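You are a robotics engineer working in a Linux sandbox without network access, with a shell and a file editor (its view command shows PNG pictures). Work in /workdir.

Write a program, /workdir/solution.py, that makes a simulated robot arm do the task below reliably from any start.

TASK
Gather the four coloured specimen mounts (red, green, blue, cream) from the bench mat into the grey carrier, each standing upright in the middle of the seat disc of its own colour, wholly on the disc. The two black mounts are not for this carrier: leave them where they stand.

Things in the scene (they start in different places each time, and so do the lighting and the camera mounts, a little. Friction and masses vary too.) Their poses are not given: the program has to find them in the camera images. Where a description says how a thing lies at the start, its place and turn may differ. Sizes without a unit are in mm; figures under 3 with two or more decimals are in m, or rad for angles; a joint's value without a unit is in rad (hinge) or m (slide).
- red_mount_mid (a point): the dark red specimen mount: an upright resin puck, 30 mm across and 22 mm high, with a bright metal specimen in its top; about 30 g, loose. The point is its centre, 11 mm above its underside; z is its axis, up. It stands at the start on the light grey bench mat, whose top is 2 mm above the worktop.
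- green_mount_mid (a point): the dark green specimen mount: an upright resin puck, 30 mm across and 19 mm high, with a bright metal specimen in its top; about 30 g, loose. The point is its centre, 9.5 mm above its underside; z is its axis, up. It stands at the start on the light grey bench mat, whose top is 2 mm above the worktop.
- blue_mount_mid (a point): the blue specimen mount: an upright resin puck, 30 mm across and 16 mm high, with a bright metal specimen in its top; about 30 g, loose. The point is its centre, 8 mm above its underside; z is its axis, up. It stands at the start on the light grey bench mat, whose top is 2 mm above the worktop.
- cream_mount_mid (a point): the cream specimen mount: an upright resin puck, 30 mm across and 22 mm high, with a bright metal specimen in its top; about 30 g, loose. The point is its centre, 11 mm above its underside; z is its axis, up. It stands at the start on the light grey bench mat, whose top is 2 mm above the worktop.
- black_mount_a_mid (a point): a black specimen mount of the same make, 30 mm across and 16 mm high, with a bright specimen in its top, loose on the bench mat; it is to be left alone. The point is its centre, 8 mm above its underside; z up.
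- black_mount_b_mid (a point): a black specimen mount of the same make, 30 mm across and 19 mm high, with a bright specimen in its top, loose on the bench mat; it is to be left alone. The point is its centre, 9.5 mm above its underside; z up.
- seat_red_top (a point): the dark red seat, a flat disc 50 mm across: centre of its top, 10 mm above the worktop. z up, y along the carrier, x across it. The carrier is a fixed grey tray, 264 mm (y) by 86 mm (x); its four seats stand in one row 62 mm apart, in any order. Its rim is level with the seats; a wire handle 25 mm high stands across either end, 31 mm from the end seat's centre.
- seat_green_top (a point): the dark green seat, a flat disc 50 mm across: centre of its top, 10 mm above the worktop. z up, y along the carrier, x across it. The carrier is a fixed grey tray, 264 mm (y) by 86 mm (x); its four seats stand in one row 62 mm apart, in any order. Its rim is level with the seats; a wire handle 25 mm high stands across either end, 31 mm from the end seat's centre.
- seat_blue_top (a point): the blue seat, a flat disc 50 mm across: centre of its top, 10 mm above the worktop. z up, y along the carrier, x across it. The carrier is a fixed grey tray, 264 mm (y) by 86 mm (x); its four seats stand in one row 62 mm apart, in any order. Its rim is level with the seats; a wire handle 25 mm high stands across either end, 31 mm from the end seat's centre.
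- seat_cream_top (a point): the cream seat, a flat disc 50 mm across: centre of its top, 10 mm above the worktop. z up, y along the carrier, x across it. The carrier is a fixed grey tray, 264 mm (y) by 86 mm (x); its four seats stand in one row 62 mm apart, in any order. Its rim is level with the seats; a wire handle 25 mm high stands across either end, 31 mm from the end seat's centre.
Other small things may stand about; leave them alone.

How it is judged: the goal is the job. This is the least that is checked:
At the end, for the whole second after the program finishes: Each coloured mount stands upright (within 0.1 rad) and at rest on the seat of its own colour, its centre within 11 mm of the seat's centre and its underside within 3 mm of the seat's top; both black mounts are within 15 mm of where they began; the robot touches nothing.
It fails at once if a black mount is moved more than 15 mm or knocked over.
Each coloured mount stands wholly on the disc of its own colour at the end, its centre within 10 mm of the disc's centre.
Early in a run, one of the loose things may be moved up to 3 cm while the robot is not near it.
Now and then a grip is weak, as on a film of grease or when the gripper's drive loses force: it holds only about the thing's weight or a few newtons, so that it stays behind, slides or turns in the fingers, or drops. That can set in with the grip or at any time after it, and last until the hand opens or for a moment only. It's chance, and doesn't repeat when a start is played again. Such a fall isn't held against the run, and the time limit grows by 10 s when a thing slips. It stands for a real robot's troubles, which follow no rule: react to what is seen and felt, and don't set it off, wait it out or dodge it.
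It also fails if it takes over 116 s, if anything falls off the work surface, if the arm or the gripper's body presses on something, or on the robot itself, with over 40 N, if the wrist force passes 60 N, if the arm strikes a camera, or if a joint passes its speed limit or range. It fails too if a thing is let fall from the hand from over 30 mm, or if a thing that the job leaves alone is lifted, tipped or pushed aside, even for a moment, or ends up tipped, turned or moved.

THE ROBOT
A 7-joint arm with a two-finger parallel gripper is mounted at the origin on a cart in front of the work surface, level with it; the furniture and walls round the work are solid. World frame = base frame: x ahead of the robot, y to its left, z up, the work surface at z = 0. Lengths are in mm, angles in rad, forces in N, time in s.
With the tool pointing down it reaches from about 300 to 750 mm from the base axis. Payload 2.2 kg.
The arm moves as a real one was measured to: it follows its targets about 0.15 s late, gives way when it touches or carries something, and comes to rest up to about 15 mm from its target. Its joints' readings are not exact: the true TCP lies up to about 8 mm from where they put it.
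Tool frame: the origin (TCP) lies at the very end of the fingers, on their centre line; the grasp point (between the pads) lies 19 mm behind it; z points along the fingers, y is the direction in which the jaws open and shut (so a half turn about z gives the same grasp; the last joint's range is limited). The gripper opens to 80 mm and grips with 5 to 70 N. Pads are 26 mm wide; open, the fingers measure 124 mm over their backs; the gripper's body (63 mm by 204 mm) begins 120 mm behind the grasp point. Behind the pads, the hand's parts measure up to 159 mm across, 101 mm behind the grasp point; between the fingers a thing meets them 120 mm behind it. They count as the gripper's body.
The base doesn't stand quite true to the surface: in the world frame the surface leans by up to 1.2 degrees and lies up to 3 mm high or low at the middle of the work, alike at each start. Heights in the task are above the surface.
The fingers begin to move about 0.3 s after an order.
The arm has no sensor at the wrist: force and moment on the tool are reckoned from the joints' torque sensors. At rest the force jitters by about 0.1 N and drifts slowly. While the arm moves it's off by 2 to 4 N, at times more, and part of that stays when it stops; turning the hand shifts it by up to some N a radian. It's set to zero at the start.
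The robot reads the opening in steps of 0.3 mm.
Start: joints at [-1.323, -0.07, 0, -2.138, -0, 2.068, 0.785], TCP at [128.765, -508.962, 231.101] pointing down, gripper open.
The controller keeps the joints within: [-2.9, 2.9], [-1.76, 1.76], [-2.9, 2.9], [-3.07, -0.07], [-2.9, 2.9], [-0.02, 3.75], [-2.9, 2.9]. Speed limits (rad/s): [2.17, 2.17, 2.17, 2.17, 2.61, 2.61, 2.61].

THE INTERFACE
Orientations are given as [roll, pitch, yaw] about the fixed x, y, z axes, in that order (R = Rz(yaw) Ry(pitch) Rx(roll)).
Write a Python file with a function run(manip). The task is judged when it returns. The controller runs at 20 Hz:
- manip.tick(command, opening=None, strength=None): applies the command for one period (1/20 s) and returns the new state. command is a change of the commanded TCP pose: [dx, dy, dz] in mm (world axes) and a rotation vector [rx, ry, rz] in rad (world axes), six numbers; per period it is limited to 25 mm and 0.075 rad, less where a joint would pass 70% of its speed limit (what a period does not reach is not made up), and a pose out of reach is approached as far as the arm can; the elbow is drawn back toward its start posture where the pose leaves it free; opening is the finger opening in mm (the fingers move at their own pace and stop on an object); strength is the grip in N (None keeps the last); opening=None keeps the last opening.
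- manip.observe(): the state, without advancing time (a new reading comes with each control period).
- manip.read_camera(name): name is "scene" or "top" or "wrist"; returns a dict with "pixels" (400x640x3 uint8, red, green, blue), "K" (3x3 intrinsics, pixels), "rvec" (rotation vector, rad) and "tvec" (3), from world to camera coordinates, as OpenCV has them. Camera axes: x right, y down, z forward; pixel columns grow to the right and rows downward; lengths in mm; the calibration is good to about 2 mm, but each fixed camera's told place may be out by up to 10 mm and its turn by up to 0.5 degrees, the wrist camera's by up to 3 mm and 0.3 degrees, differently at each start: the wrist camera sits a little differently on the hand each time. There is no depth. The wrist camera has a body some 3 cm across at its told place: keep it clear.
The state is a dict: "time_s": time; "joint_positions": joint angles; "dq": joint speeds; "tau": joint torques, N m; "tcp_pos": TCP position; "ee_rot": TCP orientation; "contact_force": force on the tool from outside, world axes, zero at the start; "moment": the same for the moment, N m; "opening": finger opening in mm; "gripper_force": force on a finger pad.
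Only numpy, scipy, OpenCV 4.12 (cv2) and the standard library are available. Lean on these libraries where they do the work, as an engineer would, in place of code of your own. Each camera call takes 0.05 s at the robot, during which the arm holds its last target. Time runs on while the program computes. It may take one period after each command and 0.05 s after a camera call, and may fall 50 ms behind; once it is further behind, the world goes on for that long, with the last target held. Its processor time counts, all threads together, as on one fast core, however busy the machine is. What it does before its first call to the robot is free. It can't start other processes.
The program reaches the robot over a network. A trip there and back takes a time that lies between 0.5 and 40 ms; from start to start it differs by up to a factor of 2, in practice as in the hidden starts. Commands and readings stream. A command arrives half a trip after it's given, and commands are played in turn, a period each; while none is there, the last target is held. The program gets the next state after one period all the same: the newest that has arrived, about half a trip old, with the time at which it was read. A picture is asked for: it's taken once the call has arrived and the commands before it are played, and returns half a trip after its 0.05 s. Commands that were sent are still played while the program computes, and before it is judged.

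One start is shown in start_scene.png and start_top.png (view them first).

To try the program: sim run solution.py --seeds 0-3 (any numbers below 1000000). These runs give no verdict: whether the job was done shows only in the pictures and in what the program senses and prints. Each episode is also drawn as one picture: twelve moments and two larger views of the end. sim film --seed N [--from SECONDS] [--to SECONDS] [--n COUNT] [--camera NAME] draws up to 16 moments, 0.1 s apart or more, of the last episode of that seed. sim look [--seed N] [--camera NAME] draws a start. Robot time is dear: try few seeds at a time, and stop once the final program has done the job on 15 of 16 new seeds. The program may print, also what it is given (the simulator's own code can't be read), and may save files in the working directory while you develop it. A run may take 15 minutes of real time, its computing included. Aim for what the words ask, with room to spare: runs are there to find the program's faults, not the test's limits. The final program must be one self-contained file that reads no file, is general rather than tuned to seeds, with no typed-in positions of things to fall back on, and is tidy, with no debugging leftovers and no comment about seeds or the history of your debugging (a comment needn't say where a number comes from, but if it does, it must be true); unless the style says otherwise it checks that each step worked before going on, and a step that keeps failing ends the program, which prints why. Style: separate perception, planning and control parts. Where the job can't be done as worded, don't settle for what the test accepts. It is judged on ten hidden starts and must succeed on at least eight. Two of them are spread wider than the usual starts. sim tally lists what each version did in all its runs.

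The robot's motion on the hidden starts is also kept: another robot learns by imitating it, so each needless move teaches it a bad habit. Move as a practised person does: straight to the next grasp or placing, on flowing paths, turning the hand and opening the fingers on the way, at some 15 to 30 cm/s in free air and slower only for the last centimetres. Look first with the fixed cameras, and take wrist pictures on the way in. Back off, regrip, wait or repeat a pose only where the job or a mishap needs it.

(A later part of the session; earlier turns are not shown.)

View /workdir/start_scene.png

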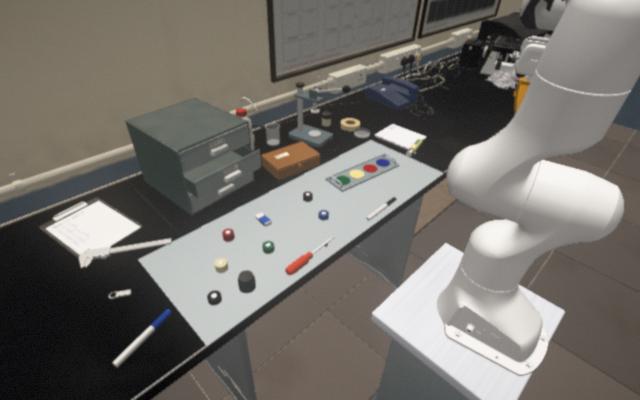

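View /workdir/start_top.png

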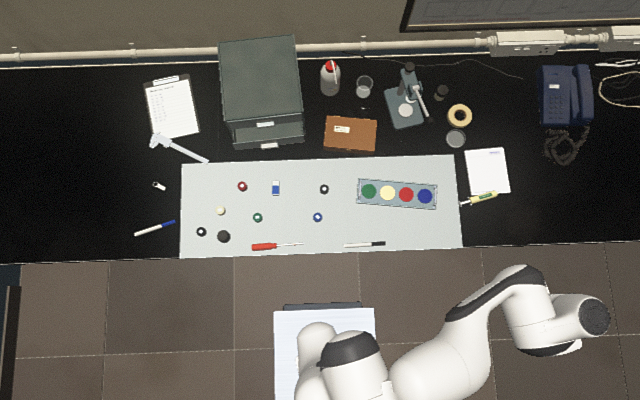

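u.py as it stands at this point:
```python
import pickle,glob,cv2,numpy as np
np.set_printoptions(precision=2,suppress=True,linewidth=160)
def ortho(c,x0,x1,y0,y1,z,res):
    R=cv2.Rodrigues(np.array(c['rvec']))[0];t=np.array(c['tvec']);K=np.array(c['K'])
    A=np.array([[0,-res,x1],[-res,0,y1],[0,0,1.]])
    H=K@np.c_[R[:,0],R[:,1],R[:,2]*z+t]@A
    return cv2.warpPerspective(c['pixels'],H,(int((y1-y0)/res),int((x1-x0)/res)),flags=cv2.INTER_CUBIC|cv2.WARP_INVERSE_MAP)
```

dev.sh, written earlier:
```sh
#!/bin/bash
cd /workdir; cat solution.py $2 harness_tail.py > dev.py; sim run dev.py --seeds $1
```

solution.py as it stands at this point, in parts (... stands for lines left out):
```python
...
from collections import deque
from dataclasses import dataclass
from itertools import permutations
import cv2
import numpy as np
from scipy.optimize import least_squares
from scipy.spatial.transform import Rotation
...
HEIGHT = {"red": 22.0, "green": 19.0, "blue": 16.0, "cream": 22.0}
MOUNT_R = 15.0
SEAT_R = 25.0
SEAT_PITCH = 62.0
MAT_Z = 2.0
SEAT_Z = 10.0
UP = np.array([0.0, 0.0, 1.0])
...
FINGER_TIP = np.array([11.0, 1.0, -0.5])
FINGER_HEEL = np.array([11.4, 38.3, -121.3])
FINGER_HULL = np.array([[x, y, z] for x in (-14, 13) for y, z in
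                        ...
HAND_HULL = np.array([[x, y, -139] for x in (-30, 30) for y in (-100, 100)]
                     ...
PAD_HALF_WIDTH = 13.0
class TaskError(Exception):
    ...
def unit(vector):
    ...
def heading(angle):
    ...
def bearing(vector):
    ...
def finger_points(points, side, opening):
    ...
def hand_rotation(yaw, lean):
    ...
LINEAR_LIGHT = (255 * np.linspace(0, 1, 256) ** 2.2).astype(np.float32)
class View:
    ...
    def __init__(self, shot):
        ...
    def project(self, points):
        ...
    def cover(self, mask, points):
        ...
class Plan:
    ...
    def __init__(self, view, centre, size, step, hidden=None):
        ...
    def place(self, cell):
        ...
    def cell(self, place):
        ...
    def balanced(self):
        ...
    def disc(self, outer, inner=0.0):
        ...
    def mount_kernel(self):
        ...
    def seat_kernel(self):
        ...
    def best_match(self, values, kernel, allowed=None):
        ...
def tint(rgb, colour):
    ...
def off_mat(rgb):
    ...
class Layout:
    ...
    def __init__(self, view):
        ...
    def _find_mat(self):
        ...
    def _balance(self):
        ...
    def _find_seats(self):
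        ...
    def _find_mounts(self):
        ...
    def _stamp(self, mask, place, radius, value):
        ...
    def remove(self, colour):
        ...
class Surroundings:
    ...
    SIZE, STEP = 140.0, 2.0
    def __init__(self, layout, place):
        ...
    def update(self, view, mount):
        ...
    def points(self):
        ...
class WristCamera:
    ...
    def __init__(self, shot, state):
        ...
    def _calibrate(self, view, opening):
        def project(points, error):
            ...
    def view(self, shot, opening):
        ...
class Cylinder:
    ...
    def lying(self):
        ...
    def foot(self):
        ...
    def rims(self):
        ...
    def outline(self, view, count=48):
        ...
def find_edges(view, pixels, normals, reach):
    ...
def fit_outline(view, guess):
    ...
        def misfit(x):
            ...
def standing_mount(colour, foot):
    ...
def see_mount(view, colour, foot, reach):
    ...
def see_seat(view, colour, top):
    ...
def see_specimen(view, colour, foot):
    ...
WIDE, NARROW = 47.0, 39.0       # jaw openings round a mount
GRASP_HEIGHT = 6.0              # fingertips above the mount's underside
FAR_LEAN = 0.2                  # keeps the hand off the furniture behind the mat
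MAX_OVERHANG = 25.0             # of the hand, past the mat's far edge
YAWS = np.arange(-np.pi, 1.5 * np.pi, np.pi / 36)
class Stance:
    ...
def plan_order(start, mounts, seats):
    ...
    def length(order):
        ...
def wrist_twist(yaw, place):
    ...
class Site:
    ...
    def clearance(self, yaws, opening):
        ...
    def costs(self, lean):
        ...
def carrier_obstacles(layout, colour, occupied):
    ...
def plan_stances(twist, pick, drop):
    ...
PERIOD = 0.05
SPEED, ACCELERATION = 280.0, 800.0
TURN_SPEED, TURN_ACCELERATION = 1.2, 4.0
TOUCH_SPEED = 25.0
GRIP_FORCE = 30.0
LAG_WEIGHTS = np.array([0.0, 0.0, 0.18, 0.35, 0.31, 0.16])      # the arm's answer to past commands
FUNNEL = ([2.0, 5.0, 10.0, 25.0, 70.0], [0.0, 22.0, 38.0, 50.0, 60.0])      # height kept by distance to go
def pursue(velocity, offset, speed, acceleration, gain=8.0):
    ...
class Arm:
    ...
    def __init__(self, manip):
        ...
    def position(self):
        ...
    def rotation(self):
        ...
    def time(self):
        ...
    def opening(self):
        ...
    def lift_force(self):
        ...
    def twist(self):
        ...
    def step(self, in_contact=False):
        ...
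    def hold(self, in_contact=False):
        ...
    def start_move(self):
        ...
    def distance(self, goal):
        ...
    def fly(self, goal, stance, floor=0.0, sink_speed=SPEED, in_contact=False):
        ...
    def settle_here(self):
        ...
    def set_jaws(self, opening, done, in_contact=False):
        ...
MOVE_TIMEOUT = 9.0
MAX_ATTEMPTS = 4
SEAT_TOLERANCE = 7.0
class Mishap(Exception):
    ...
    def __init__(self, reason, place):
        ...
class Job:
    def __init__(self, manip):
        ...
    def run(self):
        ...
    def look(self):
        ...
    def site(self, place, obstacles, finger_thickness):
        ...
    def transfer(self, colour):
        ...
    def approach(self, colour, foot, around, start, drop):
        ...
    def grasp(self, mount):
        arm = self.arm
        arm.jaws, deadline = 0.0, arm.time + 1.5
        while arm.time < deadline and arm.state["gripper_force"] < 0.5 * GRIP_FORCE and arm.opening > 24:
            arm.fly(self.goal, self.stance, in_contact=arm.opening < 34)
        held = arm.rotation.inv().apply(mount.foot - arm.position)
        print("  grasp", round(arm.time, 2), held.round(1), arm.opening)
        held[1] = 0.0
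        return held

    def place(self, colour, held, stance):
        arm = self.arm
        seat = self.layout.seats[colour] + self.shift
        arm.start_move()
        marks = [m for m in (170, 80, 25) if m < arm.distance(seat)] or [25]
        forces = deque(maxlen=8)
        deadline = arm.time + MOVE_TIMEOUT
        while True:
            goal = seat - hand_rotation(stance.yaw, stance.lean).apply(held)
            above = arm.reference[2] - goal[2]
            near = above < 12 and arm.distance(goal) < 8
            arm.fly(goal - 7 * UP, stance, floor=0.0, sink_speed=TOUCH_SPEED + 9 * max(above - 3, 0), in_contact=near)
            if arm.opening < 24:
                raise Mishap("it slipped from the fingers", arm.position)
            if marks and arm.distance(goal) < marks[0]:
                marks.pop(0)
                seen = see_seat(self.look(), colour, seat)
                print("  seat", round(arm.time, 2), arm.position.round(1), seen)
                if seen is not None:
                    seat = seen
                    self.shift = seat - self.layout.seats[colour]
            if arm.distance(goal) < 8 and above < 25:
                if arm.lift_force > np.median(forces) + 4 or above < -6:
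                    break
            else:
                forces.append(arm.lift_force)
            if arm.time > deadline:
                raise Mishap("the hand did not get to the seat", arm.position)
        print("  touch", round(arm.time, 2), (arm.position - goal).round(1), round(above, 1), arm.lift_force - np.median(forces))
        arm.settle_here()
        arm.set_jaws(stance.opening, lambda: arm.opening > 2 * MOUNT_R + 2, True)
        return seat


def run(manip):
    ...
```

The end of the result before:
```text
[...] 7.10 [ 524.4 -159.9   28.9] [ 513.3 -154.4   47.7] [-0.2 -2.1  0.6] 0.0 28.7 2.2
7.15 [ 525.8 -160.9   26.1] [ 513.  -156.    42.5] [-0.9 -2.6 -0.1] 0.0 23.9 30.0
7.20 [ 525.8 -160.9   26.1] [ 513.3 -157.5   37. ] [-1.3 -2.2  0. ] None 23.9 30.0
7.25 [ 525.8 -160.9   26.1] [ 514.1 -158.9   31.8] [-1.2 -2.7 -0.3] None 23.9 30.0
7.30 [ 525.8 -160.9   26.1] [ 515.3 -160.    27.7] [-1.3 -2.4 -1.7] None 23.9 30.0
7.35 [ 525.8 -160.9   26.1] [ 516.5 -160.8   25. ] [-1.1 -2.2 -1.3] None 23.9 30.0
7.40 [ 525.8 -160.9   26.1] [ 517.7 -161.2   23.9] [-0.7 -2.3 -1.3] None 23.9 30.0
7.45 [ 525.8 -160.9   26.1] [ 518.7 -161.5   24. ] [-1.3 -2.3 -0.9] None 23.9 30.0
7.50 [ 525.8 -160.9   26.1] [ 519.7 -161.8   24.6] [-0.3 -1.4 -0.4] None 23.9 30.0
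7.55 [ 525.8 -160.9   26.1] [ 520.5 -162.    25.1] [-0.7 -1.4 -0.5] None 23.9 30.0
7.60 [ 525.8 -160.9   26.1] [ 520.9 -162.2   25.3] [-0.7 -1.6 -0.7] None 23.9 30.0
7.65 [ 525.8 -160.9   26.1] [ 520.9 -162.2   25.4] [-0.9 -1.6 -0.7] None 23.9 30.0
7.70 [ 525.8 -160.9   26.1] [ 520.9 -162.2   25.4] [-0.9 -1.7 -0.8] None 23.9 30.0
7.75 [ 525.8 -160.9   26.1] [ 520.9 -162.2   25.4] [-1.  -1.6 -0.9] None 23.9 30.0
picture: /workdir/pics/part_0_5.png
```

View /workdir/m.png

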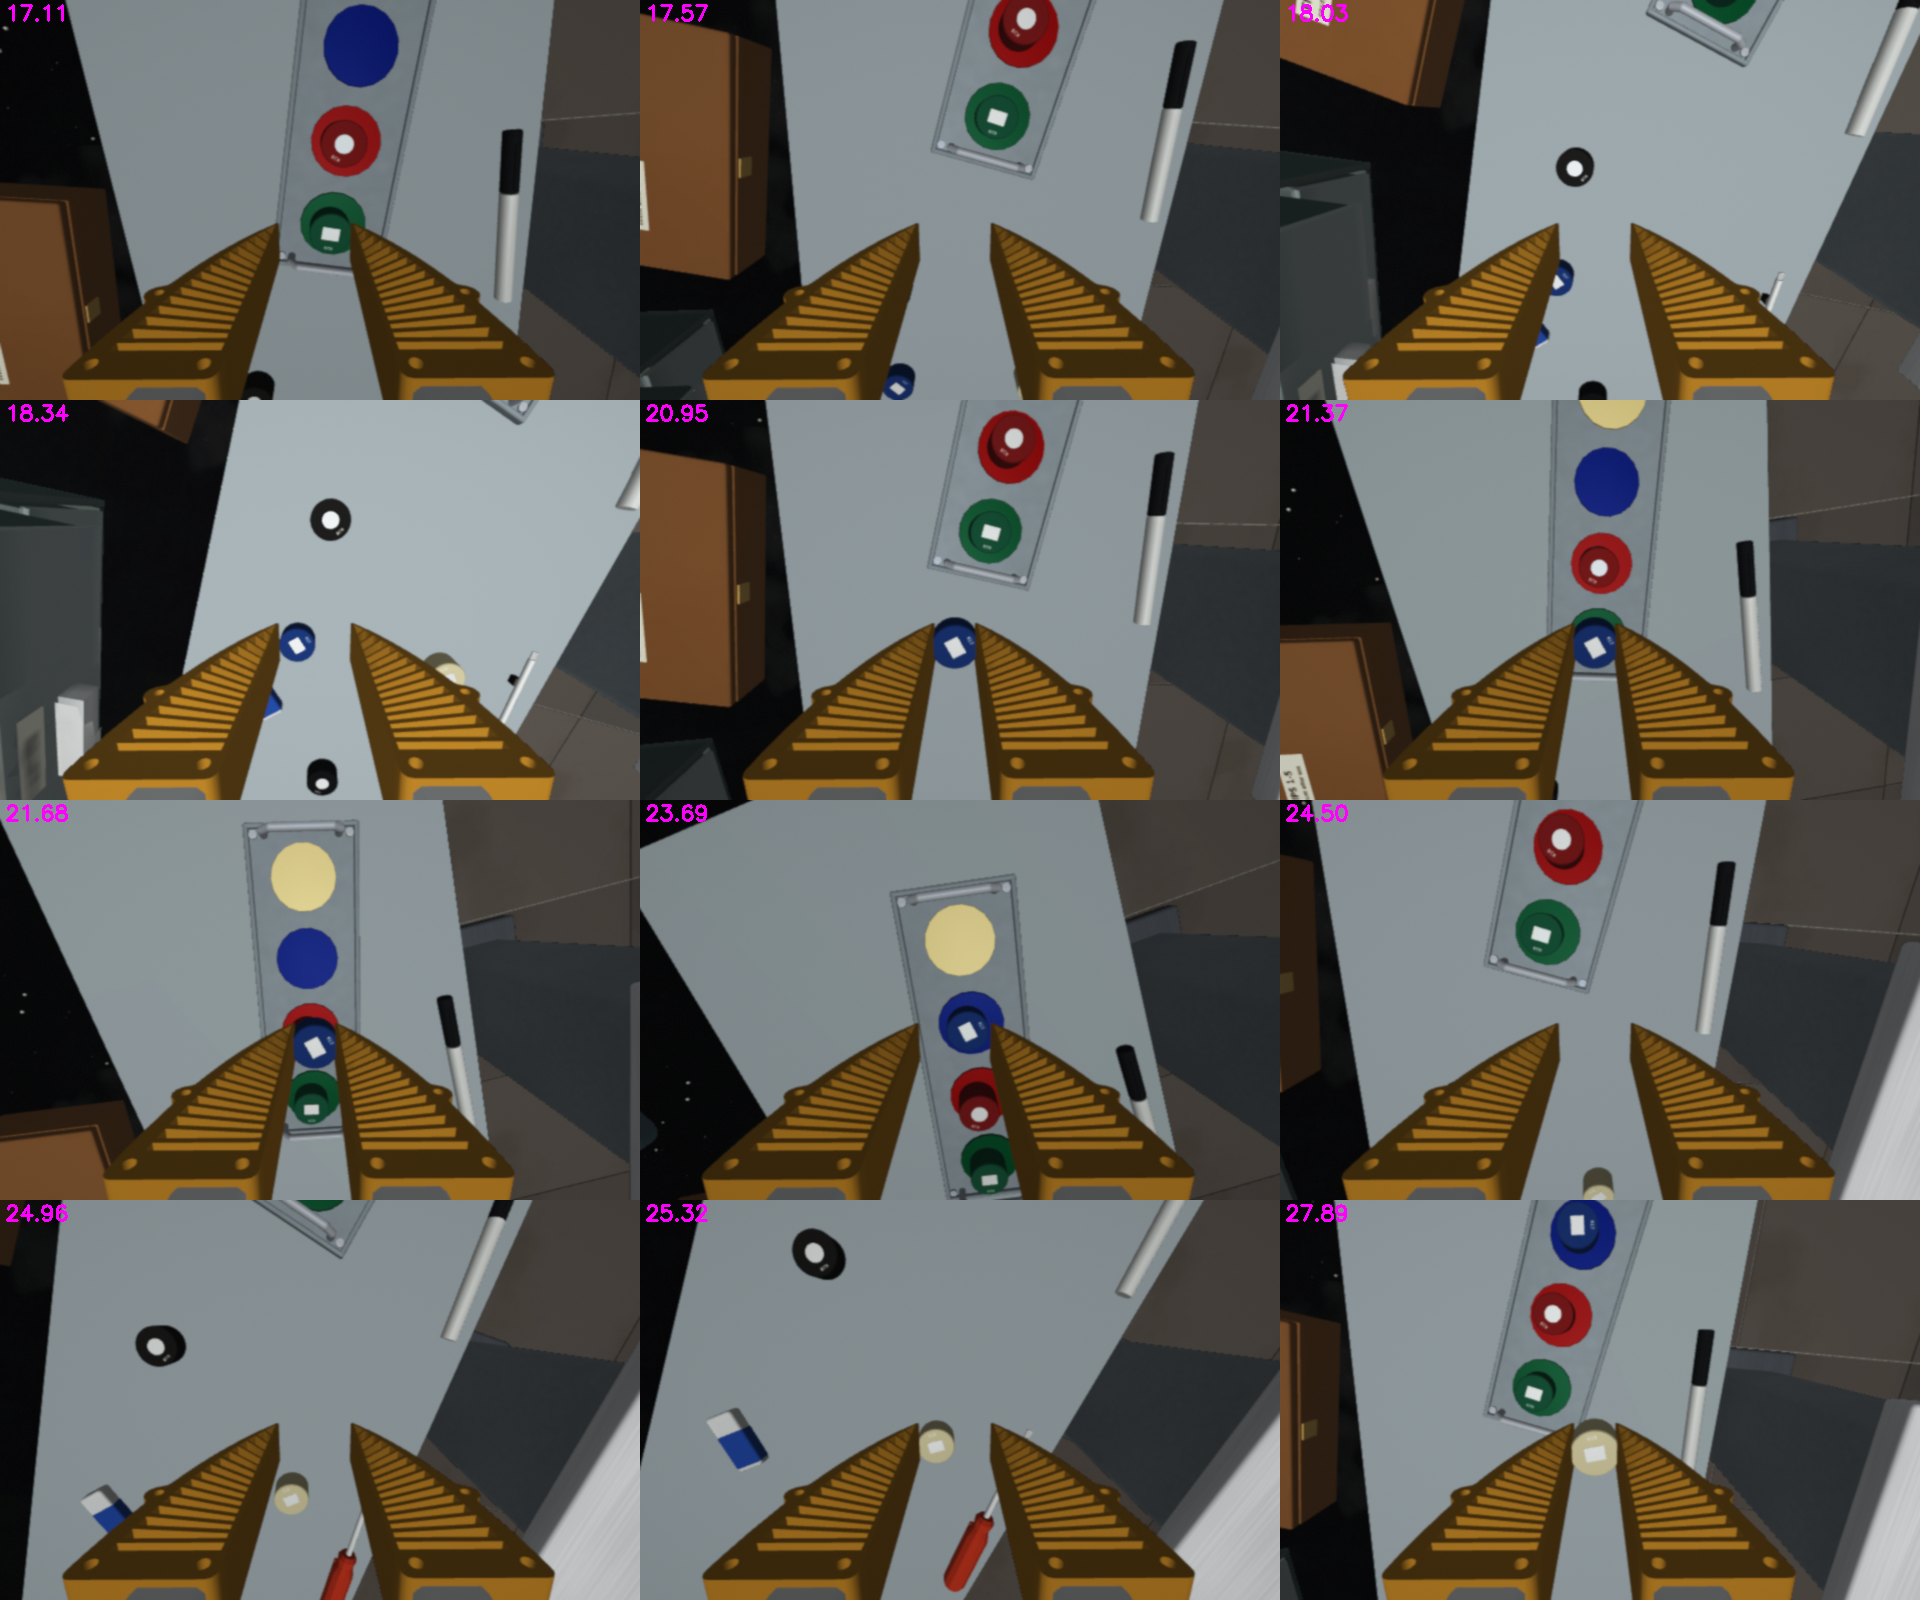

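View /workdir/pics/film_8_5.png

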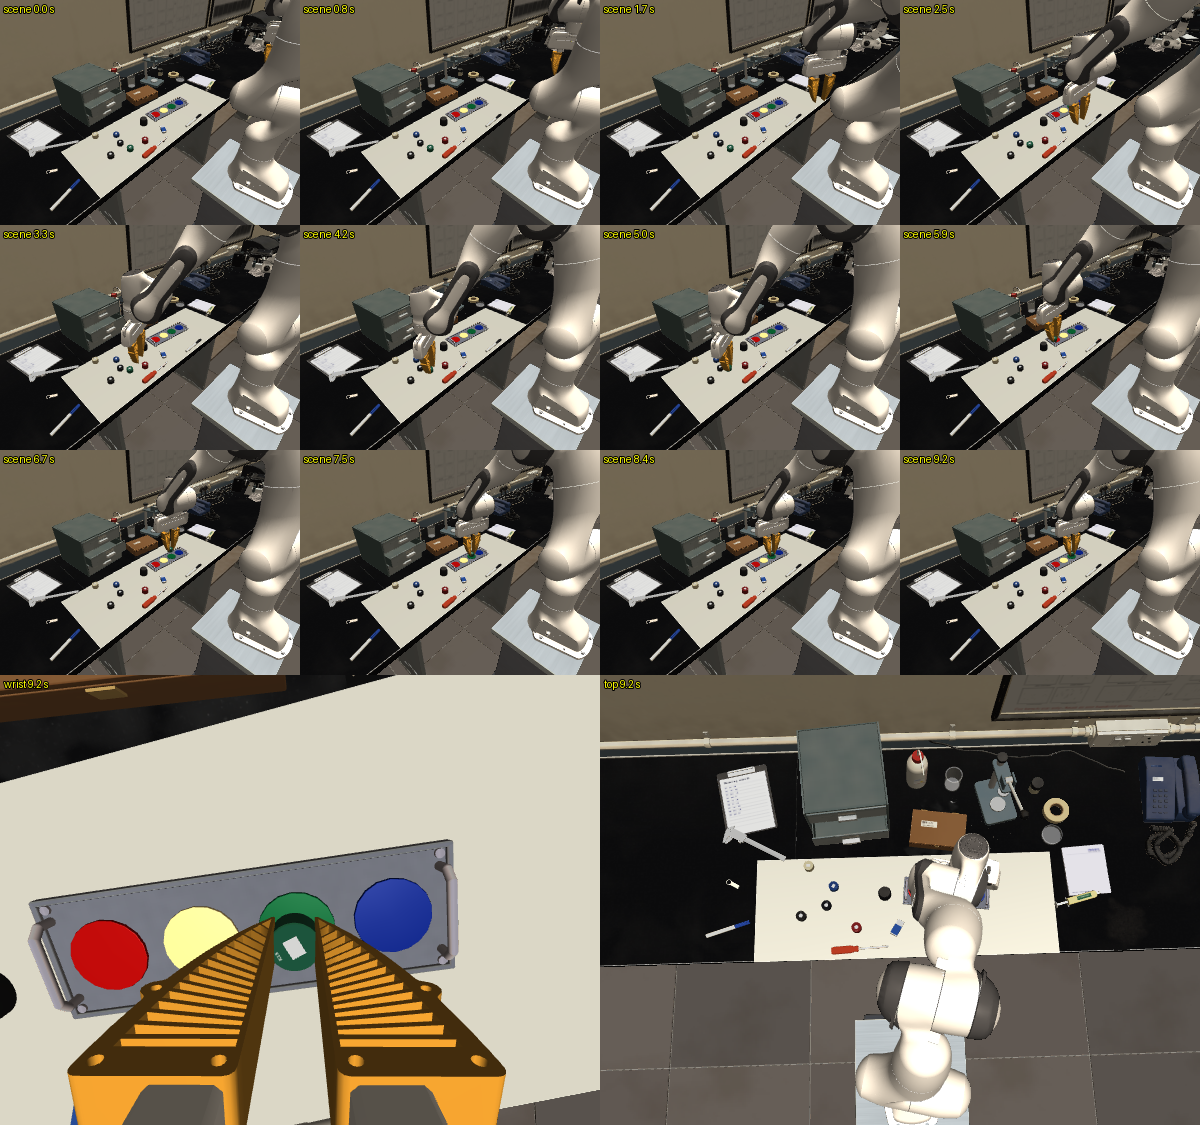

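```bash
cd /workdir; cat > t_j.py <<'E'
from u import *
from scipy.spatial.transform import Rotation as Ro
from scipy.optimize import least_squares
DH=[(0,333,0),(0,0,-1),(0,316,1),(82.5,0,1),(-82.5,384,-1),(0,0,1),(88,0,1)]
def fk(q,L=0):
    T=np.eye(4);Z=[];O=[]
    for (a,d,al),t in zip(DH,q):
        al*=np.pi/2;c,s,ca,sa=np.cos(t),np.sin(t),np.cos(al),np.sin(al)
        T=T@np.array([[c,-s,0,a],[s*ca,c*ca,-sa,-d*sa],[s*sa,c*sa,ca,d*ca],[0,0,0,1]]);Z.append(T[:3,2]);O.append(T[:3,3])
    p=T[:3,3]+L*T[:3,2];Z=np.array(Z)
    return p,np.vstack([np.cross(Z,p-np.array(O)).T,Z.T])
if __name__=='__main__':
  L,P=pickle.load(open('data/r_64238.pkl','rb'))
  s=L[0][2];print(fk(s['joint_positions'])[0]-s['tcp_pos']);TL=(fk(s['joint_positions'])[0]-s['tcp_pos'])[2]
  c=np.array([128.765,-508.962,231.101]);R=Ro.from_euler('xyz',[np.pi,0,-1.323]);QC=[];Q=[];T=[]
  for d,o,s in L:
    c=c+d[:3];R=Ro.from_rotvec(d[3:])*R;q=s['joint_positions'];qc=q.copy()
    p0,J=fk(q,TL)
    e=np.r_[c-s['tcp_pos'],(R*Ro.from_euler('xyz',s['ee_rot']).inv()).as_rotvec()]
    dq=np.linalg.pinv(J)@e;qc=q+dq
    p1,J1=fk(qc,TL);qc+=np.linalg.pinv(J1)@np.r_[e[:3]-(p1-p0),0,0,0]
    QC.append(qc);Q.append(q);T.append(s['time_s'])
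  Q=np.array(Q);QC=np.array(QC);T=np.array(T)
  print(Q.min(0),Q.max(0))
  for i in range(75,125,1): print('%.2f'%T[i],(Q[i]-Q[75])*100,(QC[i-3]*.5+QC[i-4]*.5-Q[i])*100)
  V=np.gradient(Q,T,axis=0)
  for j in range(7):
    def f(x):
        z=0;o=[]
        qd=np.interp(T-x[0],T,QC[:,j]);dq=np.diff(qd,prepend=qd[0])
        for d in dq:
            z+=(np.sign(d)-z)*(1-np.exp(-abs(d)/x[2]));o.append(z)
        return (qd-x[1]*np.array(o)+x[3]-Q[:,j])*100
    r=least_squares(f,[.17,.005,.01,0],bounds=([0,0,.0005,-1],[1,1,1,1]),x_scale=[.1,.01,.01,.01]);print(j+1,r.x*[1,100,100,100],r.fun.std(),np.std(np.interp(T-.17,T,QC[:,j])-Q[:,j])*100)
E
python3 t_j.py
```

```text
[  0.09  -0.36 312.3 ]
[-1.32 -0.66 -0.26 -2.9  -0.29  2.07  0.55] [ 0.41  0.55  0.71 -1.88  0.35  2.7   2.2 ]
4.17 [0. 0. 0. 0. 0. 0. 0.] [-2.18  0.96  2.44  1.79 -4.41 -4.46  2.14]
4.22 [ 1.31  1.06 -0.92  1.3  -0.11 -0.32 -0.4 ] [-2.11  1.3   2.54  2.26 -4.64 -4.53  1.8 ]
4.28 [ 2.42  1.94 -1.75  2.29 -0.19 -0.53 -0.79] [-1.94  1.71  2.5   2.71 -4.86 -4.48  1.54]
4.33 [ 3.52  2.73 -2.66  3.12 -0.22 -0.57 -1.2 ] [-1.35  1.89  1.97  3.04 -4.56 -4.34  1.05]
4.38 [ 4.68  3.52 -3.69  3.84 -0.22 -0.57 -1.56] [-0.81  1.98  1.5   3.25 -4.24 -4.08  0.73]
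4.42 [ 5.92  4.38 -4.83  4.48 -0.23 -0.57 -1.84] [-0.84  2.18  1.6   3.36 -4.42 -3.67  0.86]
4.47 [ 7.2   5.34 -6.07  5.04 -0.28 -0.57 -2.03] [-0.95  2.33  1.73  3.34 -4.63 -2.99  1.03]
4.53 [ 8.51  6.42 -7.37  5.56 -0.34 -0.57 -2.14] [-1.05  2.41  1.78  3.22 -4.81 -2.08  1.17]
4.58 [ 9.8   7.57 -8.66  6.1  -0.39 -0.57 -2.22] [-1.12  2.39  1.77  2.99 -4.93 -1.09  1.27]
4.62 [11.06  8.74 -9.92  6.7  -0.4  -0.44 -2.29] [-1.16  2.24  1.76  2.74 -4.95 -0.34  1.31]
4.67 [ 12.25   9.83 -11.09   7.37  -0.4   -0.17  -2.37] [-1.17  2.04  1.72  2.5  -4.84  0.07  1.31]
4.72 [ 13.34  10.73 -12.13   8.14  -0.4    0.02  -2.47] [-1.16  1.81  1.68  2.25 -4.55  0.28  1.23]
4.78 [ 14.32  11.37 -13.03   8.98  -0.4    0.04  -2.57] [-1.18  1.52  1.67  1.99 -4.03  0.28  1.03]
4.83 [ 15.24  11.74 -13.84   9.76  -0.4    0.04  -2.66] [-1.23  1.25  1.71  1.8  -3.39  0.05  0.74]
4.88 [ 16.12  11.93 -14.64  10.37  -0.4    0.04  -2.74] [-1.29  1.25  1.75  1.71 -2.86 -0.05  0.5 ]
4.92 [ 16.98  12.05 -15.44  10.77  -0.4    0.04  -2.79] [-1.36  1.52  1.76  1.7  -2.53  0.15  0.35]
4.97 [ 17.81  12.14 -16.23  10.98  -0.4    0.04  -2.83] [-1.48  1.77  1.84  1.69 -2.25  0.46  0.23]
5.03 [ 18.61  12.21 -16.99  11.03  -0.39   0.04  -2.85] [-1.65  1.83  1.96  1.64 -1.92  0.75  0.1 ]
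5.08 [ 19.38  12.29 -17.72  11.03  -0.28   0.09  -2.9 ] [-1.83  1.73  2.11  1.49 -1.65  0.99 -0.02]
5.12 [ 20.13  12.36 -18.43  11.03  -0.02   0.21  -3.01] [-2.01  1.57  2.25  1.28 -1.52  1.17 -0.06]
5.17 [ 20.87  12.42 -19.13  11.03   0.33   0.38  -3.17] [-2.17  1.46  2.38  1.11 -1.5   1.28 -0.03]
5.22 [ 21.6   12.45 -19.81  11.03   0.75   0.55  -3.37] [-2.29  1.41  2.5   1.01 -1.55  1.34  0.03]
5.28 [ 22.3   12.45 -20.46  11.03   1.21   0.71  -3.59] [-2.37  1.38  2.57  0.98 -1.59  1.34  0.08]
5.33 [ 22.96  12.45 -21.08  11.03   1.67   0.88  -3.82] [-2.38  1.31  2.59  0.96 -1.59  1.29  0.1 ]
5.38 [ 23.59  12.45 -21.69  11.03   2.15   1.04  -4.07] [-2.37  1.2   2.57  0.92 -1.55  1.24  0.09]
5.42 [ 24.18  12.45 -22.27  11.06   2.61   1.16  -4.33] [-2.35  1.06  2.54  0.84 -1.5   1.22  0.07]
5.47 [ 24.72  12.45 -22.82  11.22   3.05   1.17  -4.61] [-2.29  0.92  2.47  0.61 -1.42  1.3   0.05]
5.53 [ 25.24  12.45 -23.36  11.35   3.53   1.18  -4.91] [-2.23  0.77  2.42  0.43 -1.39  1.37  0.06]
5.58 [ 25.73  12.45 -23.86  11.5    4.02   1.18  -5.24] [-2.17  0.61  2.34  0.21 -1.38  1.44  0.08]
5.62 [ 26.18  12.44 -24.31  11.69   4.57   1.18  -5.61] [-2.14  0.29  2.3  -0.06 -1.37  1.34  0.1 ]
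5.67 [ 26.56  12.32 -24.67  11.94   5.18   1.18  -6.03] [-2.16 -0.3   2.31 -0.44 -1.29  0.91  0.08]
5.72 [ 26.87  11.89 -24.95  12.17   5.9    1.18  -6.52] [-2.18 -0.99  2.35 -0.85 -1.16  0.13  0.03]
5.78 [ 27.11  11.05 -25.17  12.3    6.71   1.18  -7.06] [-2.23 -1.62  2.46 -1.14 -1.   -1.01 -0.05]
5.83 [ 27.29   9.82 -25.41  12.3    7.6    0.93  -7.6 ] [-2.29 -2.03  2.62 -1.35 -0.87 -2.04 -0.16]
5.88 [ 27.42   8.31 -25.72  12.21   8.56   0.15  -8.07] [-2.4  -2.22  2.77 -1.76 -0.82 -2.28 -0.25]
5.92 [ 27.46   6.54 -26.18  11.68   9.61  -0.75  -8.41] [-2.55 -2.35  2.92 -2.33 -0.78 -1.98 -0.29]
5.97 [ 27.46   4.55 -26.94  10.54  10.71  -1.46  -8.58] [-2.81 -2.45  3.19 -2.86 -0.72 -1.47 -0.24]
6.03 [ 27.46   2.42 -28.03   8.8   11.87  -1.81  -8.59] [-3.17 -2.56  3.59 -3.23 -0.61 -0.96 -0.06]
6.08 [ 27.43   0.23 -29.44   6.53  13.07  -1.84  -8.59] [-3.58 -2.72  4.09 -3.48 -0.47 -0.48  0.35]
6.12 [ 27.2   -2.01 -30.98   3.89  14.28  -1.84  -8.59] [-3.87 -2.96  4.48 -3.73 -0.24  0.24  0.86]
6.17 [ 26.68  -4.28 -32.51   1.    15.44  -1.84  -8.59] [-3.9  -3.29  4.62 -4.07  0.12  1.19  1.17]
6.22 [ 25.89  -6.55 -33.99  -1.97  16.53  -1.84  -8.59] [-3.61 -3.61  4.47 -4.43  0.57  2.26  1.21]
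6.28 [ 24.91  -8.8  -35.39  -4.94  17.57  -1.82  -8.59] [-3.02 -3.8   4.11 -4.66  1.02  3.29  1.18]
6.33 [ 23.84 -11.   -36.73  -7.87  18.55  -1.56  -8.59] [-2.37 -3.87  3.69 -4.79  1.38  4.05  1.13]
6.38 [ 22.77 -13.14 -38.02 -10.77  19.49  -1.01  -8.59] [-1.83 -3.87  3.33 -4.8   1.63  4.45  1.1 ]
6.42 [ 21.74 -15.19 -39.3  -13.59  20.38  -0.29  -8.59] [-1.45 -3.82  3.05 -4.73  1.78  4.63  1.09]
6.47 [ 20.74 -17.14 -40.58 -16.32  21.21   0.5   -8.59] [-1.21 -3.76  2.86 -4.6   1.88  4.67  1.07]
6.53 [ 19.77 -19.   -41.87 -18.94  21.97   1.31  -8.59] [-1.08 -3.69  2.72 -4.45  1.97  4.62  1.02]
6.58 [ 18.79 -20.75 -43.19 -21.43  22.66   2.11  -8.59] [-0.98 -3.63  2.61 -4.29  2.06  4.53  0.94]
6.62 [ 17.78 -22.41 -44.53 -23.78  23.28   2.88  -8.59] [-0.88 -3.57  2.51 -4.14  2.17  4.42  0.82]
1 [ 0.14  0.21  0.12 -0.05] 1.2878000569385577 1.3769516390922145
2 [0.21 1.69 3.5  0.67] 0.584337693662786 2.372071193395444
3 [0.12 0.2  0.26 0.  ] 1.0988111573515071 1.3403750154150584
4 [0.2  1.84 1.73 0.46] 0.6887667749477285 2.288432442267039
5 [0.13 3.86 6.78 0.23] 1.1061684489364156 2.552336295992086
6 [ 0.18  2.86  3.09 -0.24] 1.0564276939091812 2.453356808975787
7 [ 0.14  2.96  6.93 -0.1 ] 1.4349517850939881 2.343170678390513
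```

```bash
cd /workdir; sed -i 's/if arm.opening < 24:/if arm.opening < 15:/; s/and arm.opening > 24:/and arm.opening > 15:/' solution.py; ./dev.sh 1,2,3,4 | sed 's/np.float64//g; s/Cylinder(centre=array//; s/axis=array(\[0., 0., 1.\]), radius=15.0, //'
```

```text
seed 1: ran (33.77 s, 0.07 s of it while the program computed)
  peaks (forces smoothed over 0.04 s; joint_speed as a share of its limit): {'wrist_N': 7.12, 'joint_speed': 0.48}
  printed:
    cream Stance(yaw=(0.2617993877991456), lean=0.0, opening=(47.0)) Stance(yaw=(-1.3089969389957492), lean=0.0, opening=(47.0))
      look 3.28 [370.9 224.2  77.3] ([444.48, 393.28,   5.36]), height=22.0, support=(0.9166666666666666))
        clear [24.35]
      look 3.69 [411.8 321.   73.1] ([443.94, 390.89,   6.2 ]), height=22.0, support=(0.9583333333333334))
        clear [28.35]
      look 4.01 [430.2 367.2  56.5] ([444.21, 390.11,   8.61]), height=22.0, support=(0.9375))
        clear [28.35]
      grasp 5.37 [-2.2  2.7  5.5] 27.398000000000003
      seat 7.27 [473.1   9.8  66.3] None
      seat 7.68 [476.5 -80.   72. ] [ 503.33 -213.74    4.91]
      seat 8.09 [ 488.1 -164.8   68.8] [ 503.4  -211.92    5.06]
      touch 8.95 [0.4 1.  0.9] -1.6 8.819019568432173
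    green Stance(yaw=(-0.5235987755983018), lean=0.0, opening=(47.0)) Stance(yaw=(-1.3962634015954656), lean=0.0, opening=(47.0))
      check cream [3.88 2.35 0.  ]
      look 10.77 [515.4  11.5  60.5] None
      look 11.22 [514.6 116.8  67.8] None
      look 11.53 [517.  161.3  62.2] ([523.86, 192.56,  14.45]), height=19.0, support=(0.6041666666666666))
        clear [32.99]
      grasp 12.9 [-1.3  0.   7.2] 26.334
      seat 14.4 [517.3 -75.3  61.3] None
      seat 14.76 [ 512.9 -151.2   68.3] [ 515.52 -273.07   10.86]
      seat 15.12 [ 513.9 -226.    69.6] [ 515.35 -273.53    9.88]
      touch 16.13 [2.3 0.4 2.6] -3.4 4.920906541562527
    blue Stance(yaw=(-0.34906585039886906), lean=0.0, opening=(47.0)) Stance(yaw=(-1.3962634015954656), lean=0.0, opening=(47.0))
      check green [2.42 1.45 0.  ]
      look 18.54 [511.7  96.7  69.3] None
      look 19.01 [515.4 202.2  73.1] None
      look 19.32 [519.3 250.5  65.7] ([524.54, 283.08,  13.74]), height=16.0, support=(0.6875))
        clear [50.]
      grasp 20.77 [-1.5 -0.9  6.4] 26.068
      seat 22.82 [ 518.2 -134.2   73. ] None
      seat 23.19 [ 522.6 -212.1   72.5] [ 527.06 -334.28   11.27]
      seat 23.55 [ 524.1 -288.1   71.1] [ 526.9  -334.71   10.61]
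      touch 24.62 [2.8 0.8 2.4] -4.3 4.038398382381473
    red Stance(yaw=(-0.8726646259971673), lean=0.0, opening=(47.0)) Stance(yaw=(-1.3962634015954656), lean=0.0, opening=(47.0))
      check blue [2.63 1.63 0.  ]
      look 25.98 [ 543.2 -257.4   61.7] ([548.28, -87.81,   7.57]), height=22.0, support=(0.625))
        clear [50.]
      look 26.38 [ 543.  -160.1   60.3] None
      look 26.7 [ 543.7 -113.5   56.5] ([548.9 , -92.76,  13.53]), height=22.0, support=(0.7083333333333334))
        clear [50.]
      grasp 27.86 [-0.7  0.6  8. ] 27.132
      seat 28.76 [ 543.5 -200.2   70.7] None
      seat 29.12 [ 539.9 -275.4   72.2] [ 538.38 -396.27    9.63]
      seat 29.48 [ 537.  -350.    70.2] [ 538.34 -395.91    9.48]
      touch 30.49 [2.3 0.2 1.3] -4.0 6.527219601930609
    log 44615
seed 2: ran (34.39 s, 0.08 s of it while the program computed)
  peaks (forces smoothed over 0.04 s; joint_speed as a share of its limit): {'wrist_N': 3.31, 'joint_speed': 0.38}
  printed:
    blue Stance(yaw=(1.4835298641951749), lean=0.0, opening=(47.0)) Stance(yaw=(1.308996938995742), lean=0.0, opening=(47.0))
      look 3.45 [442.6 251.9  76. ] None
      look 3.91 [485.4 353.8  74.3] ([519.22, 436.41,  12.85]), height=16.0, support=(1.0))
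        clear [5.96]
      look 4.32 [509.4 411.2  64.9] ([519.39, 436.37,  10.71]), height=16.0, support=(1.0))
        clear [7.96]
      grasp 5.72 [-0.1 -0.5  6. ] 26.6
      seat 7.72 [474.4  30.9  66.1] None
      seat 8.09 [463.9 -46.2  67.3] None
      seat 8.45 [ 452.7 -119.    68. ] None
      touch 9.56 [ 2.1 -0.  -2.1] -6.2 0.8583000695544435
    green Stance(yaw=(2.9670597283903533), lean=0.0, opening=(47.0)) Stance(yaw=(2.2689280275926222), lean=0.0, opening=(47.0))
      check blue [3.13 0.07 0.  ]
      look 11.02 [484.1 -37.1  64. ] None
      look 11.48 [499.6  65.6  73.5] ([513.33, 132.96,  11.52]), height=19.0, support=(1.0))
        clear [13.05]
      look 11.8 [507.9 109.8  67.2] ([513.7 , 132.61,  11.44]), height=19.0, support=(0.8958333333333334))
        clear [13.05]
      grasp 13.11 [ 1.3 -0.   7.2] 27.132
      seat 14.26 [485.2 -38.3  64.5] [ 437.02 -226.99   16.13]
      seat 14.62 [ 467.6 -115.3   69.3] [ 437.22 -229.11   16.82]
      seat 14.97 [ 446.1 -186.1   72.4] None
      touch 16.14 [ 1.7 -0.3 -2.9] -6.3 0.8600085309098107
    red Stance(yaw=(2.7925268031909205), lean=0.0, opening=(47.0)) Stance(yaw=(2.181661564992906), lean=0.0, opening=(47.0))
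      check green [0.03 1.84 0.  ]
      look 17.41 [ 448.9 -163.8   67.4] ([447.56,  16.34,   9.32]), height=22.0, support=(1.0))
        clear [19.18]
      look 17.87 [442.8 -50.3  63.1] ([447.66,  16.28,  10.92]), height=22.0, support=(1.0))
        clear [23.01]
      look 18.18 [442.5  -7.4  60. ] ([447.8 ,  15.93,  11.58]), height=22.0, support=(0.8125))
        clear [24.54]
      grasp 19.39 [ 1.9 -0.7  7.8] 27.132
      seat 20.29 [446.1 -88.2  72.1] [ 424.4  -285.32   18.6 ]
      seat 20.66 [ 435.1 -164.1   79.2] None
      seat 21.02 [ 426.5 -240.9   79.7] None
      touch 22.18 [ 0.9 -0.2 -3.7] -6.2 0.2860007449273207
    cream Stance(yaw=(3.0543261909900696), lean=0.0, opening=(47.0)) Stance(yaw=(1.4835298641951749), lean=0.0, opening=(47.0))
      check red [-0.67  2.    0.  ]
      look 24.73 [437.5 142.6  83.3] ([458.22, 322.77,   8.31]), height=22.0, support=(0.875))
        clear [12.23]
      look 25.2 [445.1 248.8  72.5] ([457.57, 321.82,  11.18]), height=22.0, support=(0.8958333333333334))
        clear [14.83]
      look 25.52 [452.7 297.3  61.3] ([457.27, 321.36,  12.41]), height=22.0, support=(0.7708333333333334))
        clear [15.77]
      grasp 26.93 [1.7 0.6 6.2] 25.27
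      seat 29.12 [ 420.4 -135.8   79.8] None
      seat 29.53 [ 414.9 -230.9   83.1] None
      seat 29.84 [ 413.8 -297.2   79.6] None
      touch 31.06 [ 1.1  0.5 -2.9] -6.2 0.15957036342468245
    log 50856
seed 3: ran (34.07 s, 0.13 s of it while the program computed)
  peaks (forces smoothed over 0.04 s; joint_speed as a share of its limit): {'wrist_N': 8.27, 'joint_speed': 0.36}
  printed:
    blue Stance(yaw=(0.43633231299857833), lean=0.0, opening=(47.0)) Stance(yaw=(-1.3962634015954656), lean=0.0, opening=(47.0))
      look 2.68 [308.   66.1  83.8] ([374.79, 267.26,   3.35]), height=16.0, support=(1.0))
        clear [11.19]
      look 3.2 [347.5 188.   69.4] ([375.11, 264.67,   8.4 ]), height=16.0, support=(1.0))
        clear [12.]
      look 3.51 [363.9 234.4  62.1] ([375.48, 265.07,   9.15]), height=16.0, support=(1.0))
        clear [12.]
      grasp 4.77 [-2.9 -0.2  3. ] 26.6
      seat 5.92 [445.6 108.8  65.6] [535.4  -66.4   12.94]
      seat 6.28 [477.3  38.9  73.4] [535.91 -67.87  11.5 ]
      seat 6.64 [510.7 -28.7  70.8] [536.33 -68.16  10.22]
      touch 7.61 [0.2 0.6 2.6] -1.1 5.3826211740735825
    cream Stance(yaw=(-0.6981317007977346), lean=0.0, opening=(47.0)) Stance(yaw=(-1.745329251994331), lean=0.0, opening=(47.0))
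      check blue [2.29 0.26 0.  ]
      look 9.68 [484.1 219.3  71.7] None
      look 10.13 [466.  323.4  72.8] None
      look 10.49 [458.7 376.   65. ] ([459.88, 402.66,   9.13]), height=22.0, support=(0.6458333333333334))
        clear [12.48]
      grasp 11.85 [-1.7  0.8  7. ] 27.398000000000003
      seat 13.8 [509.   11.4  67.5] None
      seat 14.22 [517.9 -77.1  74.6] [ 540.71 -193.04    7.67]
      seat 14.53 [ 528.3 -141.4   71. ] [ 540.8  -192.34    7.29]
      touch 15.65 [ 2.1  0.7 -0.8] -5.8 4.111041687686393
    red Stance(yaw=(-0.7853981633974509), lean=0.0, opening=(47.0)) Stance(yaw=(-1.6580627893946147), lean=0.0, opening=(47.0))
      check cream [3.45 1.1  0.  ]
      look 17.86 [483.3 136.6  64. ] None
      look 18.37 [462.1 253.5  71.7] ([441.18, 326.59,   9.6 ]), height=22.0, support=(0.6875))
        clear [50.]
      look 18.73 [452.2 299.1  60.4] ([441.96, 325.35,  12.98]), height=22.0, support=(0.8958333333333334))
        clear [50.]
      grasp 19.94 [-1.7  1.6  6.9] 27.132
      seat 21.44 [495.6  61.7  64.1] None
      seat 21.81 [506.6 -13.1  69.1] [ 538.75 -130.45    9.2 ]
      seat 22.18 [523.6 -85.3  70.9] [ 539.   -129.9     7.64]
      touch 23.18 [2.4 0.4 3.2] -4.5 6.15061766156807
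    green Stance(yaw=(-0.8726646259971673), lean=0.0, opening=(47.0)) Stance(yaw=(-1.5707963267948983), lean=0.0, opening=(47.0))
      check red [3.5 2.5 0. ]
      look 24.99 [552.9  88.1  67. ] None
      look 25.45 [558.9 193.5  70. ] None
      look 25.77 [564.9 239.4  63.7] ([572.64, 270.38,  12.1 ]), height=19.0, support=(0.6041666666666666))
        clear [50.]
      grasp 27.18 [-1.4 -0.3  6.8] 27.132
      seat 28.88 [553.7 -53.5  64.3] None
      seat 29.25 [ 544.6 -128.9   66.9] [ 542.02 -254.46   12.02]
      seat 29.61 [ 540.4 -204.4   73.2] [ 541.95 -255.11   11.68]
      touch 30.72 [ 2.   0.8 -2.6] -6.1 1.6611679591293442
    log 62427
seed 4: ran (30.84 s, 0.08 s of it while the program computed)
  peaks (forces smoothed over 0.04 s; joint_speed as a share of its limit): {'wrist_N': 4.99, 'joint_speed': 0.4}
  printed:
    blue Stance(yaw=(0.9599310885968766), lean=0.0, opening=(47.0)) Stance(yaw=(-3.552713678800501e-15), lean=0.0, opening=(47.0))
      look 3.45 [472.2 239.9  76. ] None
      look 3.91 [518.9 339.2  74.4] ([567.01, 401.99,  12.15]), height=16.0, support=(1.0))
        clear [22.99]
      look 4.22 [543.8 380.8  65. ] ([567.19, 402.29,  10.85]), height=16.0, support=(1.0))
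        clear [23.86]
      grasp 5.53 [ 0.9 -0.4  6. ] 27.132
      seat 7.42 [560.3  21.8  66.1] [ 573.68 -190.68   18.02]
      seat 7.83 [560.3 -70.1  72.7] [ 572.58 -195.49   14.57]
      seat 8.19 [ 561.8 -143.    78.8] [ 571.79 -197.42   11.74]
      touch 9.35 [ 1.9  0.8 -2.2] -6.3 4.8421262718251254
    cream Stance(yaw=(0.8726646259971602), lean=0.2, opening=(47.0)) Stance(yaw=(1.1344640137963093), lean=0.2, opening=(47.0))
      check blue [1.98 0.4  0.  ]
      look 10.41 [ 578.2 -176.5   60.4] ([523.89,   6.21,   6.22]), height=22.0, support=(0.9791666666666666))
        clear [24.62]
      look 10.92 [542.  -62.9  54.8] ([527.24,   1.95,  12.47]), height=22.0, support=(1.0))
        clear [24.62]
      look 11.22 [528.9 -22.4  57.6] ([527.77,   2.24,  14.45]), height=22.0, support=(0.8958333333333334))
        clear [50.]
      grasp 12.43 [-3.1 -1.   7.6] 27.132
      seat 13.08 [547.5 -23.8  61.9] None
      seat 13.44 [564.9 -91.5  75. ] None
      touch 14.6 [ 1.3  0.6 -1.4] -6.1 2.8801863592774026
    red Stance(yaw=(1.745329251994324), lean=0.0, opening=(47.0)) Stance(yaw=(0.9599310885968766), lean=0.0, opening=(47.0))
      check cream [3.21 0.18 0.  ]
      look 16.21 [570.5  23.4  65.7] None
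      look 16.67 [551.5 126.6  67. ] ([537.54, 211.38,  14.44]), height=22.0, support=(1.0))
        clear [13.99]
      look 17.07 [537.3 182.4  66.8] ([537.59, 212.12,  13.23]), height=22.0, support=(1.0))
        clear [16.31]
      grasp 18.43 [ 0.9 -1.5  7.2] 25.27
      seat 19.93 [547.6 -58.7  68.1] None
      seat 20.29 [ 548.8 -135.    75.4] None
      seat 20.65 [ 552.7 -210.7   72.8] None
      touch 21.81 [ 1.   0.7 -1.5] -5.9 4.976436207376181
    green Stance(yaw=(1.3962634015954585), lean=0.0, opening=(47.0)) Stance(yaw=(1.308996938995742), lean=0.0, opening=(47.0))
      check red [ 3.92 -0.05  0.  ]
      look 22.92 [ 559.5 -245.6   60.1] ([432.09, -92.83,   3.4 ]), height=19.0, support=(1.0))
        clear [50.]
      look 23.43 [ 480.9 -148.6   52.9] ([436.24, -94.71,   9.28]), height=19.0, support=(1.0))
        clear [50.]
      look 23.73 [ 447.7 -113.7   56.1] ([436.32, -94.2 ,   9.54]), height=19.0, support=(1.0))
        clear [50.]
      grasp 25.0 [-0.3 -1.4  7.8] 24.206000000000003
      seat 25.7 [ 461.1 -130.8   65.6] None
      seat 26.12 [ 495.1 -218.2   76.3] None
      seat 26.43 [ 522.5 -277.9   70.9] None
      touch 27.5 [ 1.7 -0.4 -0.9] -4.9 5.15550420464742
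    log 84725
seed 1 drawn, picture: /workdir/pics/film_12_1.png
seed 2 drawn, picture: /workdir/pics/film_12_2.png
seed 3 drawn, picture: /workdir/pics/film_12_3.png
seed 4 drawn, picture: /workdir/pics/film_12_4.png
4 run
```

```bash
cd /workdir; cat > t_r.py <<'E'
from t_j import *
import sys
W=np.array([0,0,.18,.35,.31,.16])
def load(k):
  L,P=pickle.load(open(f'data/r_{k}.pkl','rb'))
  c=L[0][2]['tcp_pos'].copy();H=[c]*12;yaw=-1.323;Y=[yaw]*12;t0=L[0][2]['time_s']-.05;o=[]
  for d,_,s in L:
    n=round((s['time_s']-t0)/.05)-1;t0=s['time_s'];c=c+d[:3];yaw+=d[5];H=([c]+[H[0]]*n+H)[:12];Y=([yaw]+[Y[0]]*n+Y)[:12]
    o.append((np.array(H),np.array(Y),s))
  return o
def feats(o,l,dl):
  z=np.zeros(4);F=[];E=[];M=[];prev=None
  for H,Y,s in o:
    p=W@H[:6];r=np.r_[p[:2],0]/np.linalg.norm(p[:2]);B=np.array([r,np.cross([0,0,1],r),[0,0,1]])
    cur=np.r_[H[dl],Y[dl]*100]
    d=np.zeros(4) if prev is None else np.r_[B@(cur-prev)[:3],(cur-prev)[3]];prev=cur
    n=np.linalg.norm(d[[0,2]])+1e-9
    z[[0,2]]+=(d[[0,2]]/n-z[[0,2]])*(1-np.exp(-n/l))
    z[[1,3]]+=(np.sign(d[[1,3]])-z[[1,3]])*(1-np.exp(-abs(d[[1,3]])/l))
    F.append(np.r_[z,d/5,1]);E.append(B@(s['tcp_pos']-p));M.append(np.linalg.norm(H[2,:2]-H[3,:2])<4 and p[2]<80)
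  return np.array(F),np.array(E),np.array(M)
O=[load(k) for k in (64238,44615,50856,62427,84725)]
for dl in (2,3,4):
 for l in (3,8,20,40):
  F,E,M=[np.concatenate(a) for a in zip(*[feats(o,l,dl) for o in O])]
  hp=lambda A:(A[4:]-A[:-4])[M[4:]]
  x=np.linalg.lstsq(hp(F)[:,:-1],hp(E),rcond=None)[0]
  print(dl,l,hp(E).std(0),(hp(E)-hp(F)[:,:-1]@x).std(0),x[:,0],x[:,1],x[:,2])
# joint model
for l in (.005,.01,.02,.04):
  FF=[];EE=[];MM=[]
  for o in O:
    z=np.zeros(7)
    for i,(H,Y,s) in enumerate(o):
      p,J=fk(s['joint_positions'],312.3)
      dq=np.linalg.pinv(J)@np.r_[H[3]-H[4],0,0,Y[3]-Y[4]]
      z+=(np.sign(dq)-z)*(1-np.exp(-abs(dq)/l))
      r=np.r_[p[:2],0]/np.linalg.norm(p[:2]);B=np.array([r,np.cross([0,0,1],r),[0,0,1]])
      FF.append(B@np.c_[J[:3,:6]*z[:6],J[:3,:6]*dq[:6]*20]);EE.append(B@(s['tcp_pos']-W@H[:6]));MM.append(np.linalg.norm(H[2,:2]-H[3,:2])<4 and p[2]<80)
  F,E,M=map(np.array,(FF,EE,MM))
  x=np.linalg.lstsq(hp(F).reshape(-1,12),hp(E).ravel(),rcond=None)[0]
  print(l,x*100,(hp(E)-hp(F)@x).std(0))
E
python3 t_r.py
```

```text
2 3 [3.62 1.91 2.82] [3.17 1.81 2.37] [-1.44 -1.5   0.76  7.66 -1.06 -0.43  2.33  1.68] [-0.47  0.   -0.01  2.91 -0.67 -0.54  0.33  0.72] [-0.14  1.8  -0.22 -1.4  -0.34  0.22 -2.26 -0.6 ]
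2 8 [3.62 1.91 2.82] [2.75 1.79 2.22] [ 1.62  0.95  5.88  5.11 -2.3  -0.41 -1.22  1.41] [-0.44 -0.5  -0.04  7.03 -0.85 -0.53  0.31  0.94] [ 0.9   3.74 -2.49 -4.08 -0.15  0.06 -0.99 -0.12]
2 20 [3.62 1.91 2.82] [1.81 1.78 2.05] [ 2.62  2.39 10.43 -0.02 -2.07 -0.25 -2.23  0.59] [-0.22  1.8   0.14  7.82 -1.   -0.46  0.2   1.05] [ 2.73  5.62 -4.   -4.37 -0.25 -0.07 -0.59  0.14]
2 40 [3.62 1.91 2.82] [1.53 1.77 2.14] [ 2.85  2.9  14.14 -1.65 -1.78 -0.22 -1.3   0.6 ] [ 0.47  8.93  0.37 -4.68 -0.94 -0.58  0.18  0.75] [ 2.99  6.16 -4.47 -4.37 -0.3   0.03 -1.18 -0.19]
3 3 [3.62 1.91 2.82] [2.69 1.82 2.1 ] [-0.58  2.37  0.83  3.09 -0.09 -0.33  3.56  1.38] [-0.46 -0.14 -0.08  2.38 -0.45  0.96  0.45 -1.29] [-0.28  2.53 -1.48 -1.25  0.39 -0.5  -1.89  0.05]
3 8 [3.62 1.91 2.82] [2.3  1.79 1.92] [ 2.53  4.71  5.23 -1.6  -1.98 -0.32  0.53  1.05] [-0.31 -1.09 -0.06  6.4  -0.57  0.97  0.37 -1.42] [ 1.95  4.56 -2.8  -4.7  -0.43 -0.69 -1.4   0.94]
3 20 [3.62 1.91 2.82] [1.57 1.78 1.93] [ 3.64  2.89  9.63 -1.92 -1.98 -0.1  -0.35  0.14] [ 0.21  0.63  0.23  6.94 -0.79  0.94  0.22 -1.24] [ 3.95  5.36 -3.03 -4.37 -0.81 -0.77 -1.56  1.22]
3 40 [3.62 1.91 2.82] [1.39 1.78 2.08] [ 4.49  1.81 13.2  -1.31 -1.71 -0.02  0.53 -0.07] [ 1.12  5.37  0.47  1.8  -0.85  0.76  0.24 -0.91] [ 4.06  4.78 -2.38 -4.34 -0.66 -0.68 -2.24  0.84]
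4 3 [3.62 1.91 2.82] [2.19 1.8  2.06] [-0.21  3.41  1.23  1.18  0.51 -0.16  4.16  0.91] [-0.65 -0.19 -0.23  3.6   0.15  1.03  0.68 -1.69] [ 0.45  3.78 -2.29 -2.7   0.37 -0.36 -1.38  0.06]
4 8 [3.62 1.91 2.82] [1.87 1.78 1.92] [ 1.71  5.22  4.61 -2.39 -0.47 -0.18  2.07  0.59] [-0.47 -0.12 -0.24  6.79  0.01  0.99  0.58 -1.73] [ 3.3   5.41 -2.95 -5.26 -0.44 -0.35 -1.42  0.36]
4 20 [3.62 1.91 2.82] [1.4  1.78 2.08] [ 2.38  2.73  8.32 -2.12 -0.53 -0.07  1.5   0.07] [ 0.21  3.19  0.07  4.69 -0.2   0.9   0.36 -1.46] [ 5.2   5.05 -1.95 -3.51 -0.79 -0.25 -2.04  0.27]
4 40 [3.62 1.91 2.82] [1.35 1.76 2.24] [ 3.1   1.67 10.96 -1.53 -0.42 -0.01  2.36  0.01] [ 1.34  8.38  0.43 -2.31 -0.37  0.81  0.3  -1.07] [ 5.14  2.79 -0.19 -1.92 -0.62 -0.23 -2.68 -0.07]
0.005 [ 0.05 -0.28  0.11 -0.25 -1.19 -0.56  1.45 -3.54  0.21 -3.77 -0.32 -6.82] [2.73 1.8  2.07]
0.01 [-0.01 -0.51  0.18 -0.47 -1.93 -1.13  1.62 -3.01 -0.03 -3.32  1.34 -4.75] [2.35 1.77 1.98]
0.02 [ 0.   -0.79  0.29 -0.76 -2.78 -1.77  1.65 -2.33 -0.15 -2.71  2.56 -3.5 ] [1.84 1.73 1.83]
0.04 [ 0.22 -1.    0.44 -1.05 -3.59 -2.46  1.5  -2.13 -0.02 -2.47  2.13 -3.96] [1.6  1.71 1.85]
```

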